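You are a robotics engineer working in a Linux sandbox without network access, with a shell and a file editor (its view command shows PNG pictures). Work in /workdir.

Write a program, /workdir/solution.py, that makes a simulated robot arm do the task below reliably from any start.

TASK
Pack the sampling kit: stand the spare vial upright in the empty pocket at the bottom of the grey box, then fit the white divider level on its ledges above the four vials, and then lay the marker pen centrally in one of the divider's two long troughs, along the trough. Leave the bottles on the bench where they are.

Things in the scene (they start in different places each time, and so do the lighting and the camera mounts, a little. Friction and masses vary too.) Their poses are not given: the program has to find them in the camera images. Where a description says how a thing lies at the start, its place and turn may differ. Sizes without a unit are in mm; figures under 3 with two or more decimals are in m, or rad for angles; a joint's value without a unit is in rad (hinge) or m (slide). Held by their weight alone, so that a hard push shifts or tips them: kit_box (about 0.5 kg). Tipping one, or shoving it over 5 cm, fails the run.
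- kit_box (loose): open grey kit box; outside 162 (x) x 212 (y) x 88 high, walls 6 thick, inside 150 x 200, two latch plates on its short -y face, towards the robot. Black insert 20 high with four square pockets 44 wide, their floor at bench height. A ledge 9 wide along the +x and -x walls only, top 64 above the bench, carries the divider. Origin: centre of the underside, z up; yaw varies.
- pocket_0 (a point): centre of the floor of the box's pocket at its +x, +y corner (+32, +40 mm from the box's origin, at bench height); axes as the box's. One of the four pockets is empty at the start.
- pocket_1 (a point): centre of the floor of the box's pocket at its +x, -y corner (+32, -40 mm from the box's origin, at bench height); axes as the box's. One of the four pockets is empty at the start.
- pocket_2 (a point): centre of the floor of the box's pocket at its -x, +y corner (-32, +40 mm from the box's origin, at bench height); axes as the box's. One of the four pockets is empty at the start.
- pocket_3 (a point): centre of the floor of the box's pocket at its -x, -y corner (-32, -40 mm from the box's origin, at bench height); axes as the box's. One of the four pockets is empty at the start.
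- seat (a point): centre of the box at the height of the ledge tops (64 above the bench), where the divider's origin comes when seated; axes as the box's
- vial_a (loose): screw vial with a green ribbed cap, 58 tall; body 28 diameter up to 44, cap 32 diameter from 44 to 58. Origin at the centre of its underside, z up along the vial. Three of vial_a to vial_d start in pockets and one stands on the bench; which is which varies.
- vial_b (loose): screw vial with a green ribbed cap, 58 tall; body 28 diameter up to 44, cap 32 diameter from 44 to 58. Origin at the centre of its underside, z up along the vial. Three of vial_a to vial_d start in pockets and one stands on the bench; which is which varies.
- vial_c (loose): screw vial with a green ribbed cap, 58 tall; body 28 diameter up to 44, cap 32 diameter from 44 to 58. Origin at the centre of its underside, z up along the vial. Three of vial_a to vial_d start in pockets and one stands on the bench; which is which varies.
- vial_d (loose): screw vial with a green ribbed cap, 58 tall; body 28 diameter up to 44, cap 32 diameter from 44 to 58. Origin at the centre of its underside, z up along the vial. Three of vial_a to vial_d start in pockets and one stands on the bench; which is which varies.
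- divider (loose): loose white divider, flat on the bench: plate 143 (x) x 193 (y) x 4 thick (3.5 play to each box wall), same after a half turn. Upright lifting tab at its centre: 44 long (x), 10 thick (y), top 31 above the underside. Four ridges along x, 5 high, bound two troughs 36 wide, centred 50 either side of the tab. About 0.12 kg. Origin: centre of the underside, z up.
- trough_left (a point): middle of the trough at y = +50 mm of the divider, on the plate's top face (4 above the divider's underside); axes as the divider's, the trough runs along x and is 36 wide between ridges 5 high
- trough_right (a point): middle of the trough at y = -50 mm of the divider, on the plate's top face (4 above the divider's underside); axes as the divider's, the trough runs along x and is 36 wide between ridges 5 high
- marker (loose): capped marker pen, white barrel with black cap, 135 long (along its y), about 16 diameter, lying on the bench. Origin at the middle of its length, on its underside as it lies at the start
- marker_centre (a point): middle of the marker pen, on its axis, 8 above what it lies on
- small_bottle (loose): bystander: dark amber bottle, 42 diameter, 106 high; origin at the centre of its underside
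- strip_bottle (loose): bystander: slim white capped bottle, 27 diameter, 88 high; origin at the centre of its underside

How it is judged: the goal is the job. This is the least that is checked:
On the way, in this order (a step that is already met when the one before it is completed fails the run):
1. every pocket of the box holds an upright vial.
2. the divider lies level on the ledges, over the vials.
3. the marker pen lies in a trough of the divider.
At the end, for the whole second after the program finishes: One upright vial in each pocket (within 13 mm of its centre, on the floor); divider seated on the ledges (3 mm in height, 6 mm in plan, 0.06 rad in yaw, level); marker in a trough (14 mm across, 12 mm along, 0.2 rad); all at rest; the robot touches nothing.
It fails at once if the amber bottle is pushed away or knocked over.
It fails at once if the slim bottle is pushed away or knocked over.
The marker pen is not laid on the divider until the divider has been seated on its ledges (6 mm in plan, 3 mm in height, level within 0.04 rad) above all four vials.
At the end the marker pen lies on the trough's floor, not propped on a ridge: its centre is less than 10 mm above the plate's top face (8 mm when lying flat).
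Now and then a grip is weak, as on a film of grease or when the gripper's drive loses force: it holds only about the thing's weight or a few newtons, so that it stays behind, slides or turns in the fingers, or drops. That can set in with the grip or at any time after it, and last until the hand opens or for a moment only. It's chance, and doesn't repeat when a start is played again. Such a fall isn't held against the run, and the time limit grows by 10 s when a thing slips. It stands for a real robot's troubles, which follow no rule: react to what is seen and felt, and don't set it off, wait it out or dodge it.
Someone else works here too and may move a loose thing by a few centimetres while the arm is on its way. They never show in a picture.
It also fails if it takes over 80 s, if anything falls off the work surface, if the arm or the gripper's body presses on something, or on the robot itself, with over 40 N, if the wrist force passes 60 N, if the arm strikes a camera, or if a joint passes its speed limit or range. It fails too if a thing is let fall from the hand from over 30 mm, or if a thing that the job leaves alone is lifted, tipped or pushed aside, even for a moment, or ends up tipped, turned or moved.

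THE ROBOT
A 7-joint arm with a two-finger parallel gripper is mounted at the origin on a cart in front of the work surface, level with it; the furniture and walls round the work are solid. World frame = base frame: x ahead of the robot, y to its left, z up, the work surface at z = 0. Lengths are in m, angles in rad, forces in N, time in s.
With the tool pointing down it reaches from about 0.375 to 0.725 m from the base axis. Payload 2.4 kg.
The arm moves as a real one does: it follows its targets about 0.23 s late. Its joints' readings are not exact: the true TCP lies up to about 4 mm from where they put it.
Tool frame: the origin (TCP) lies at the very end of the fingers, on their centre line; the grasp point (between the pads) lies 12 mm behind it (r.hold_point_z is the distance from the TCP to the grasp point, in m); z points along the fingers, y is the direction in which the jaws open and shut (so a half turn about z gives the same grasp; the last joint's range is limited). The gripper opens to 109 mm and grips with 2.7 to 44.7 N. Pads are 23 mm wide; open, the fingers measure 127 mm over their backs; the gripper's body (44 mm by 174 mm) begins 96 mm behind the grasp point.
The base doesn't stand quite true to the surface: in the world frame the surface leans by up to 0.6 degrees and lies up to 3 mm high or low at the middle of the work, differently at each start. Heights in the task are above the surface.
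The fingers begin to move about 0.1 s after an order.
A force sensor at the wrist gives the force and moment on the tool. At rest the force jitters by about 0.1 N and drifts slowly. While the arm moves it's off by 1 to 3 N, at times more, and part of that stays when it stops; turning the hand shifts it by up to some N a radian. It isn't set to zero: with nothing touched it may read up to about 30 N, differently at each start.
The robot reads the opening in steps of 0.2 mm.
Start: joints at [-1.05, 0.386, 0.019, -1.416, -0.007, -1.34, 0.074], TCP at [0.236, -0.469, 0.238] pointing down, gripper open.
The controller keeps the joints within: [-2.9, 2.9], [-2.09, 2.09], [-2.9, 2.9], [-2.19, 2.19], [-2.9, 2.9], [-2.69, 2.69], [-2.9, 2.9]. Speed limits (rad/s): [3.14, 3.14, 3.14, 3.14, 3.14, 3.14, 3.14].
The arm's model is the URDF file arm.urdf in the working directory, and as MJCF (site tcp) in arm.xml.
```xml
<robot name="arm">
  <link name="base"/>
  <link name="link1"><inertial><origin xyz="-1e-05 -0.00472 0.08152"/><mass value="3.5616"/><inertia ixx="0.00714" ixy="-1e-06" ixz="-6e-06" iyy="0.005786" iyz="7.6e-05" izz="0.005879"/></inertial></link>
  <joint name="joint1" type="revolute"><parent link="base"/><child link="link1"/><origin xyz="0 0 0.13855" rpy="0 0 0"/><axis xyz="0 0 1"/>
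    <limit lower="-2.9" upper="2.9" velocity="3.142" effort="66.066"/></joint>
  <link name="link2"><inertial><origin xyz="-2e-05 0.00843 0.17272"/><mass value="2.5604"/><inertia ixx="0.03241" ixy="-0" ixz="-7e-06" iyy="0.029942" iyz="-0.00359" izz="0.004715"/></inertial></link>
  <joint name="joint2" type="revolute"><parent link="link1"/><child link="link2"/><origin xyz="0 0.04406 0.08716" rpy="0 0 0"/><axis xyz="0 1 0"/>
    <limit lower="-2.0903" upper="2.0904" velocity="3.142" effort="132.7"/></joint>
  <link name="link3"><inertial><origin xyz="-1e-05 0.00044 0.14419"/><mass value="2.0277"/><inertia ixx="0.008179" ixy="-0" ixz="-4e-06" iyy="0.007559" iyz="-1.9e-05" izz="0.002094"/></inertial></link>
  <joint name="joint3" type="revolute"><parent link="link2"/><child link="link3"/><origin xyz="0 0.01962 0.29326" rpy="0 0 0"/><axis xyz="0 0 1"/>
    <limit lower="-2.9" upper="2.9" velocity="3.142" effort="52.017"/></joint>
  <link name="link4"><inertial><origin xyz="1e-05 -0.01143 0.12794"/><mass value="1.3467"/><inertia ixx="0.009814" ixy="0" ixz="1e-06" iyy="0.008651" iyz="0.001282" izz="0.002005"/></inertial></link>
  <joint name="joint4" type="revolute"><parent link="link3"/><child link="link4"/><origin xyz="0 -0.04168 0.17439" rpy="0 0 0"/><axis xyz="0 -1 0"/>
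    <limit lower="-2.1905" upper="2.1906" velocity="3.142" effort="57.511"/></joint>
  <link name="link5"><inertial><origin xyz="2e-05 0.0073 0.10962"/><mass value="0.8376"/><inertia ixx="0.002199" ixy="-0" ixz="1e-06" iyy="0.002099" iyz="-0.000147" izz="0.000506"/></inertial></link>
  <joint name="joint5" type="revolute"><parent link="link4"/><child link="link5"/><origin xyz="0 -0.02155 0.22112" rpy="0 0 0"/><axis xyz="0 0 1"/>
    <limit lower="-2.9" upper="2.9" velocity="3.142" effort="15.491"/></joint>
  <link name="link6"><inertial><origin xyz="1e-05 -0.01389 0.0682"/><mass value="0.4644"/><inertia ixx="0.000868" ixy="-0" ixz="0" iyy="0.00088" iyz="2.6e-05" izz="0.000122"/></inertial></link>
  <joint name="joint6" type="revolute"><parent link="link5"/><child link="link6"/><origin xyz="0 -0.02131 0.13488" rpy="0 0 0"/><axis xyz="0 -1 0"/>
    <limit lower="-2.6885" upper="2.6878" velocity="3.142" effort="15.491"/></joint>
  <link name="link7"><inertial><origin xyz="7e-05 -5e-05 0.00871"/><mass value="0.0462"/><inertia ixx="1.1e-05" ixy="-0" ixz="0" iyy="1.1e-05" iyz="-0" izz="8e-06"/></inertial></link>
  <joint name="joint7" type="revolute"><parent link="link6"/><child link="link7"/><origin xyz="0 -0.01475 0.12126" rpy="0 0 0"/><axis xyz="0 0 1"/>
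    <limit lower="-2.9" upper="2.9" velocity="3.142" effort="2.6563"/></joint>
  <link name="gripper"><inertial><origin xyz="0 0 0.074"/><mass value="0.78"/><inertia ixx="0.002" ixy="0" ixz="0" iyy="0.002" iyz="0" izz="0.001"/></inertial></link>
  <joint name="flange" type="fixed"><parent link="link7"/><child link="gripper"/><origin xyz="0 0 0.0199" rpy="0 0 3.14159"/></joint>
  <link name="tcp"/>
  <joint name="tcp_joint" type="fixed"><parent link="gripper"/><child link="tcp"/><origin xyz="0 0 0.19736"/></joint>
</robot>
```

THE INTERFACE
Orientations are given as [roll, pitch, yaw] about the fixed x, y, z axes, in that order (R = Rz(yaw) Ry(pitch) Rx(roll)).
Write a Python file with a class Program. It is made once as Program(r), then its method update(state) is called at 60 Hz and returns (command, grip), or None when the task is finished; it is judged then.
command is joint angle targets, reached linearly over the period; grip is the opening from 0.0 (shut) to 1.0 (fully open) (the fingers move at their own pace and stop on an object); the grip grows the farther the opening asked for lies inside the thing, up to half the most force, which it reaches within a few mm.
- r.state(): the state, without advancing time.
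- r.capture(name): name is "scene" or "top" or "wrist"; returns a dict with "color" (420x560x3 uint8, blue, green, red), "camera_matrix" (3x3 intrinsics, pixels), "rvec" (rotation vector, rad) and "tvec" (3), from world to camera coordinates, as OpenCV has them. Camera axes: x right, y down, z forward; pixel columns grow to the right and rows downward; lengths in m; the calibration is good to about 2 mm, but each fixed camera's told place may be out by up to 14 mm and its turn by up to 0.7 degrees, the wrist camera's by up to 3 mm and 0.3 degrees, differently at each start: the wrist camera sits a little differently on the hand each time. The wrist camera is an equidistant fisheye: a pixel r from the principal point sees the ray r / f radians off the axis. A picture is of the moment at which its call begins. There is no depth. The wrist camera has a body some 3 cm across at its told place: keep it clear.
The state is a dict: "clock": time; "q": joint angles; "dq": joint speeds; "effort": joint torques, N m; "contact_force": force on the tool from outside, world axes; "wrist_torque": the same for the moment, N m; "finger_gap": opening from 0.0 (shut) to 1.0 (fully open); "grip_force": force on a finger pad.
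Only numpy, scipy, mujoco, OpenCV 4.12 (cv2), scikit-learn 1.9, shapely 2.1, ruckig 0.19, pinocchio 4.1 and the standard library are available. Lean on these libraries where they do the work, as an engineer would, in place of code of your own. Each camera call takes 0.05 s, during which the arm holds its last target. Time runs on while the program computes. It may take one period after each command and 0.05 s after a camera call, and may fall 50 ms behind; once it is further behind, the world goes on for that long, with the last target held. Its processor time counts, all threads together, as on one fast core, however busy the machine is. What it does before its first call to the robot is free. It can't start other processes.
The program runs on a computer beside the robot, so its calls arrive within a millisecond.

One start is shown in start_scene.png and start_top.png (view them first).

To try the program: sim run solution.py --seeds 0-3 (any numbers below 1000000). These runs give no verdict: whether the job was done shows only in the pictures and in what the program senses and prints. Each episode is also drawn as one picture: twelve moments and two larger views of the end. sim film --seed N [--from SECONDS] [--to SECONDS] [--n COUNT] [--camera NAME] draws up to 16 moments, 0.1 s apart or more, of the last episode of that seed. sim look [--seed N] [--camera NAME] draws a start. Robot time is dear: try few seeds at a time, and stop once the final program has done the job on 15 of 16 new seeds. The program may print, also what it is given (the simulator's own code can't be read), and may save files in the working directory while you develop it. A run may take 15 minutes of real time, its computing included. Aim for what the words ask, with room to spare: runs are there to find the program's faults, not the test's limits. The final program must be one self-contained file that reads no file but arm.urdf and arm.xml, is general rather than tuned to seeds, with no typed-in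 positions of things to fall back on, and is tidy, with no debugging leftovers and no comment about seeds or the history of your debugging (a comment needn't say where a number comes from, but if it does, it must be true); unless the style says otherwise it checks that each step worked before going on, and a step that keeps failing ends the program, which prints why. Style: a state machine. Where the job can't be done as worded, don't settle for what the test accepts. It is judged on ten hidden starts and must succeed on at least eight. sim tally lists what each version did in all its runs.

View /workdir/start_scene.png

View /workdir/start_top.png

```bash
cd /workdir; ls -la; cat arm.xml; sim --help; sim run --help; sim look --help; sim film --help; nproc
```

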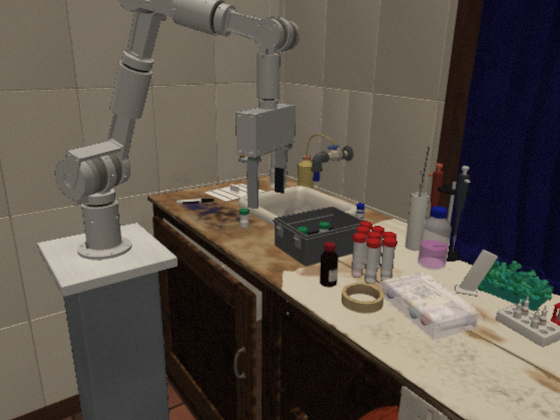

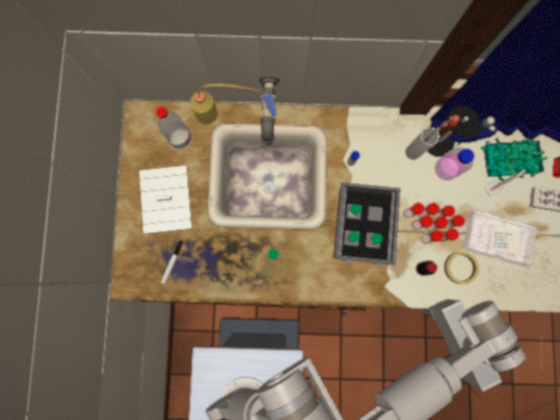

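```text
total 748
drwxr-xr-x  3 agent agent   4096 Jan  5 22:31 .
drwxr-xr-x 23 root  root    4096 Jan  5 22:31 ..
-rw-r--r--  1 agent agent   3473 Jan  1  1970 arm.urdf
-rw-r--r--  1 agent agent   2414 Jan  1  1970 arm.xml
drwxr-xr-x  2 agent agent   4096 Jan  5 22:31 pics
-rw-r--r--  1 agent agent 379048 Jan  1  1970 start_scene.png
-rw-r--r--  1 agent agent 362673 Jan  1  1970 start_top.png
<mujoco model="arm">
  <compiler angle="radian" eulerseq="XYZ"/>
  <worldbody>
    <body name="link1" pos="0 0 0.13855" euler="0 0 0">
      <joint name="joint1" axis="0 0 1" range="-2.9 2.9" armature="0.329"/>
      <inertial pos="-1e-05 -0.00472 0.08152" mass="3.5616" fullinertia="0.00714 0.005786 0.005879 -1e-06 -6e-06 7.6e-05"/>
      <body name="link2" pos="0 0.04406 0.08716" euler="0 0 0">
        <joint name="joint2" axis="0 1 0" range="-2.0903 2.0904" armature="0.619"/>
        <inertial pos="-2e-05 0.00843 0.17272" mass="2.5604" fullinertia="0.03241 0.029942 0.004715 -0 -7e-06 -0.00359"/>
        <body name="link3" pos="0 0.01962 0.29326" euler="0 0 0">
          <joint name="joint3" axis="0 0 1" range="-2.9 2.9" armature="0.122"/>
          <inertial pos="-1e-05 0.00044 0.14419" mass="2.0277" fullinertia="0.008179 0.007559 0.002094 -0 -4e-06 -1.9e-05"/>
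          <body name="link4" pos="0 -0.04168 0.17439" euler="0 0 0">
            <joint name="joint4" axis="0 -1 0" range="-2.1905 2.1906" armature="0.129"/>
            <inertial pos="1e-05 -0.01143 0.12794" mass="1.3467" fullinertia="0.009814 0.008651 0.002005 0 1e-06 0.001282"/>
            <body name="link5" pos="0 -0.02155 0.22112" euler="0 0 0">
              <joint name="joint5" axis="0 0 1" range="-2.9 2.9" armature="0.0229"/>
              <inertial pos="2e-05 0.0073 0.10962" mass="0.8376" fullinertia="0.002199 0.002099 0.000506 -0 1e-06 -0.000147"/>
              <body name="link6" pos="0 -0.02131 0.13488" euler="0 0 0">
                <joint name="joint6" axis="0 -1 0" range="-2.6885 2.6878" armature="0.0224"/>
                <inertial pos="1e-05 -0.01389 0.0682" mass="0.4644" fullinertia="0.000868 0.00088 0.000122 -0 0 2.6e-05"/>
                <body name="link7" pos="0 -0.01475 0.12126" euler="0 0 0">
                  <joint name="joint7" axis="0 0 1" range="-2.9 2.9" armature="0.00255"/>
                  <inertial pos="7e-05 -5e-05 0.00871" mass="0.0462" fullinertia="1.1e-05 1.1e-05 8e-06 -0 0 -0"/>
                  <body name="gripper" pos="0 0 0.0199" euler="0 0 3.14159">
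                    <inertial pos="0 0 0.074" mass="0.78" diaginertia="0.002 0.002 0.001"/>
                    <site name="tcp" pos="0 0 0.19736"/>
                  </body>
                </body>
              </body>
            </body>
          </body>
        </body>
      </body>
    </body>
  </worldbody>
</mujoco>usage: sim [-h] {run,look,film,tally} ...

positional arguments:
  {run,look,film,tally}

options:
  -h, --help            show this help message and exit
usage: sim run [-h] [--seeds SEEDS] [--film] program

positional arguments:
  program

options:
  -h, --help     show this help message and exit
  --seeds SEEDS
  --film
usage: sim look [-h] [--seed SEED] [--camera CAMERA]

options:
  -h, --help       show this help message and exit
  --seed SEED
  --camera CAMERA
usage: sim film [-h] [--seed SEED] [--from START] [--to STOP] [--n N]
                [--camera CAMERA]

options:
  -h, --help       show this help message and exit
  --seed SEED
  --from START
  --to STOP
  --n N
  --camera CAMERA
4
```

```bash
cd /workdir; for s in 0 1 2 3 4 5 6 7 8 9 10 11; do sim look --seed $s --camera top; done; sim look --seed 0 --camera wrist; sim look --seed 1; ls pics; sim tally
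```

```text
picture: /workdir/pics/look_1.png
picture: /workdir/pics/look_2.png
picture: /workdir/pics/look_3.png
picture: /workdir/pics/look_4.png
picture: /workdir/pics/look_5.png
picture: /workdir/pics/look_6.png
picture: /workdir/pics/look_7.png
picture: /workdir/pics/look_8.png
picture: /workdir/pics/look_9.png
picture: /workdir/pics/look_10.png
picture: /workdir/pics/look_11.png
picture: /workdir/pics/look_12.png
picture: /workdir/pics/look_13.png
picture: /workdir/pics/look_14.png
look_1.png
look_10.png
look_11.png
look_12.png
look_13.png
look_14.png
look_2.png
look_3.png
look_4.png
look_5.png
look_6.png
look_7.png
look_8.png
look_9.png
no runs yet
```

```bash
cd /workdir; python3 -c "
import cv2,numpy as np
ims=[cv2.imread(f'pics/look_{i}.png') for i in range(1,13)]
print(ims[0].shape)
ims=[cv2.resize(i[70:340,90:520],None,fx=1.5,fy=1.5,interpolation=cv2.INTER_CUBIC) for i in ims]
cv2.imwrite('/tmp/m.png',np.vstack([np.hstack(ims[i:i+3]) for i in range(0,12,3)]))"
```

View /tmp/m.png

View /workdir/pics/look_13.png

```text
(420, 560, 3)
```

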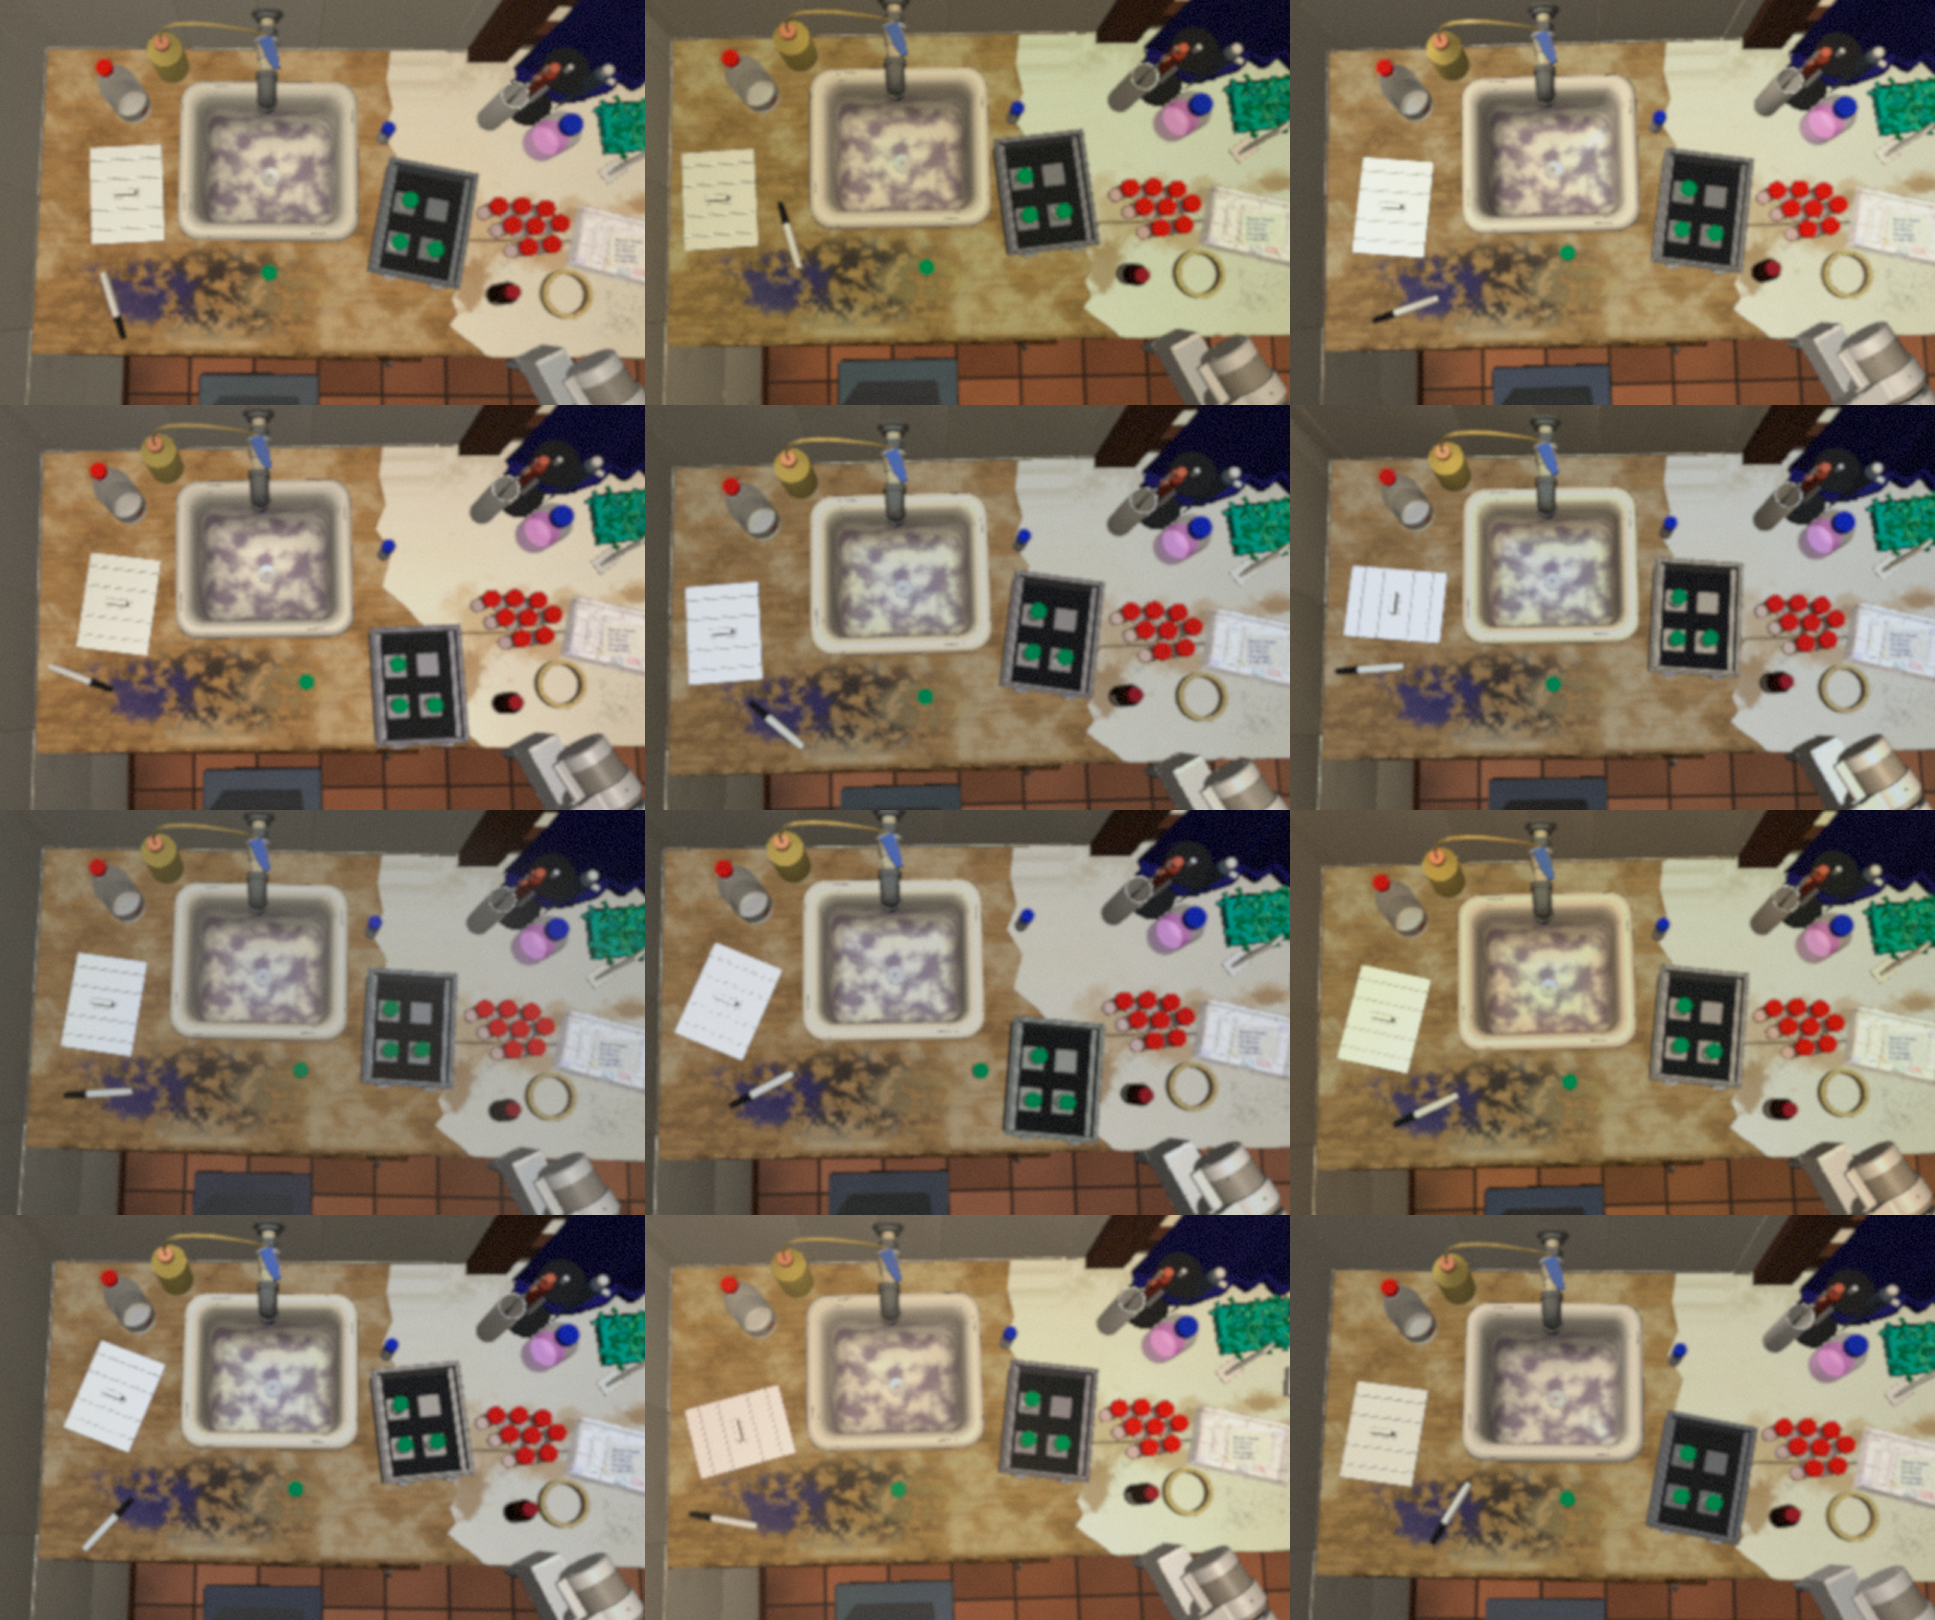

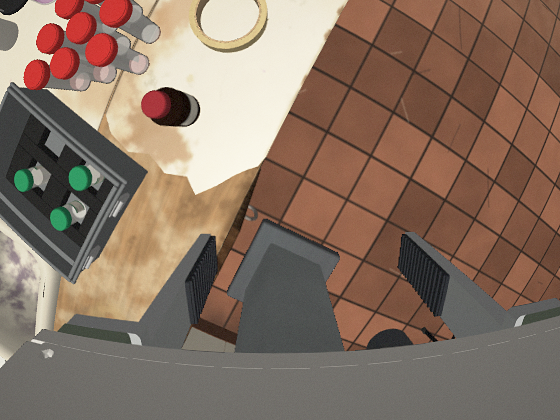

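```bash
cd /workdir; mkdir -p dev data; cat > dev/probe0.py <<'E'
import numpy as np, cv2, mujoco, pickle, time
np.set_printoptions(precision=4,suppress=True)
class Program:
    def __init__(s,r):
        s.r=r
        m=mujoco.MjModel.from_xml_path('arm.xml'); d=mujoco.MjData(m)
        st=r.state(); print(st)
        d.qpos[:]=st['q']; mujoco.mj_kinematics(m,d)
        p=d.site_xpos[0].copy(); R=d.site_xmat[0].reshape(3,3).copy(); print(p,R, r.hold_point_z)
        for n in ('scene','top','wrist'):
            c=r.capture(n); Rc=cv2.Rodrigues(np.array(c['rvec']))[0]; C=-Rc.T@np.array(c['tvec'])
            print(n,c.keys(),c['camera_matrix'],C,Rc.T,sep='\n')
        print('in tool',R.T@(C-p),R.T@Rc.T,sep='\n')
    def update(s,st): return None
E
sim run dev/probe0.py --seeds 0
```

```text
seed 0: ran (1.45 s)
  peaks (forces smoothed over 0.04 s; joint_speed as a share of its limit): {'wrist_N': 0.04, 'joint_speed': 0.0}
  printed:
    {'clock': 0.0, 'q': array([-1.0477,  0.3857,  0.0219, -1.4193, -0.0047, -1.3384,  0.076 ]), 'dq': array([-0.0016, -0.0008, -0.0012, -0.    , -0.001 ,  0.001 , -0.0002]), 'effort': array([ -0.1624, -23.9835,  -1.0611,   8.4929,  -0.3705,  -0.0658,
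             0.0193]), 'contact_force': array([  4.229 ,   8.1972, -13.7347]), 'wrist_torque': array([ 0.2492, -0.0173,  0.0632]), 'grip_force': 0.0, 'finger_gap': 0.9991735537190083}
    [ 0.2385 -0.4669  0.2373] [[ 0.4515 -0.8922  0.0022]
     [-0.8922 -0.4515  0.0034]
     [-0.002  -0.0035 -1.    ]] 0.0115
    scene
    dict_keys(['color', 'camera_matrix', 'rvec', 'tvec'])
    [[462.8398   0.     280.0297]
     [  0.     462.8398 207.1623]
     [  0.       0.       1.    ]]
    [-0.3146 -1.289   0.5607]
    [[ 0.8028 -0.2184  0.5548]
     [-0.5949 -0.2311  0.7699]
     [-0.0399 -0.9481 -0.3154]]
    top
    dict_keys(['color', 'camera_matrix', 'rvec', 'tvec'])
    [[465.0817   0.     280.7775]
     [  0.     465.0817 210.6391]
     [  0.       0.       1.    ]]
    [ 0.3886 -0.0843  1.3777]
    [[-0.003  -0.9917  0.1286]
     [-1.      0.0036  0.0038]
     [-0.0042 -0.1286 -0.9917]]
    wrist
    dict_keys(['color', 'camera_matrix', 'rvec', 'tvec'])
    [[329.783    0.     278.653 ]
     [  0.     329.783  203.1176]
     [  0.       0.       1.    ]]
    [ 0.2854 -0.5246  0.4154]
    [[-0.8922 -0.4387 -0.1075]
     [-0.4517  0.8645  0.2207]
     [-0.0039  0.2454 -0.9694]]
    in tool
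    [ 0.0724 -0.0164 -0.1783]
    [[ 0.0002 -0.9699 -0.2435]
     [ 1.      0.0003 -0.0003]
     [ 0.0004 -0.2435  0.9699]]
1 run
```

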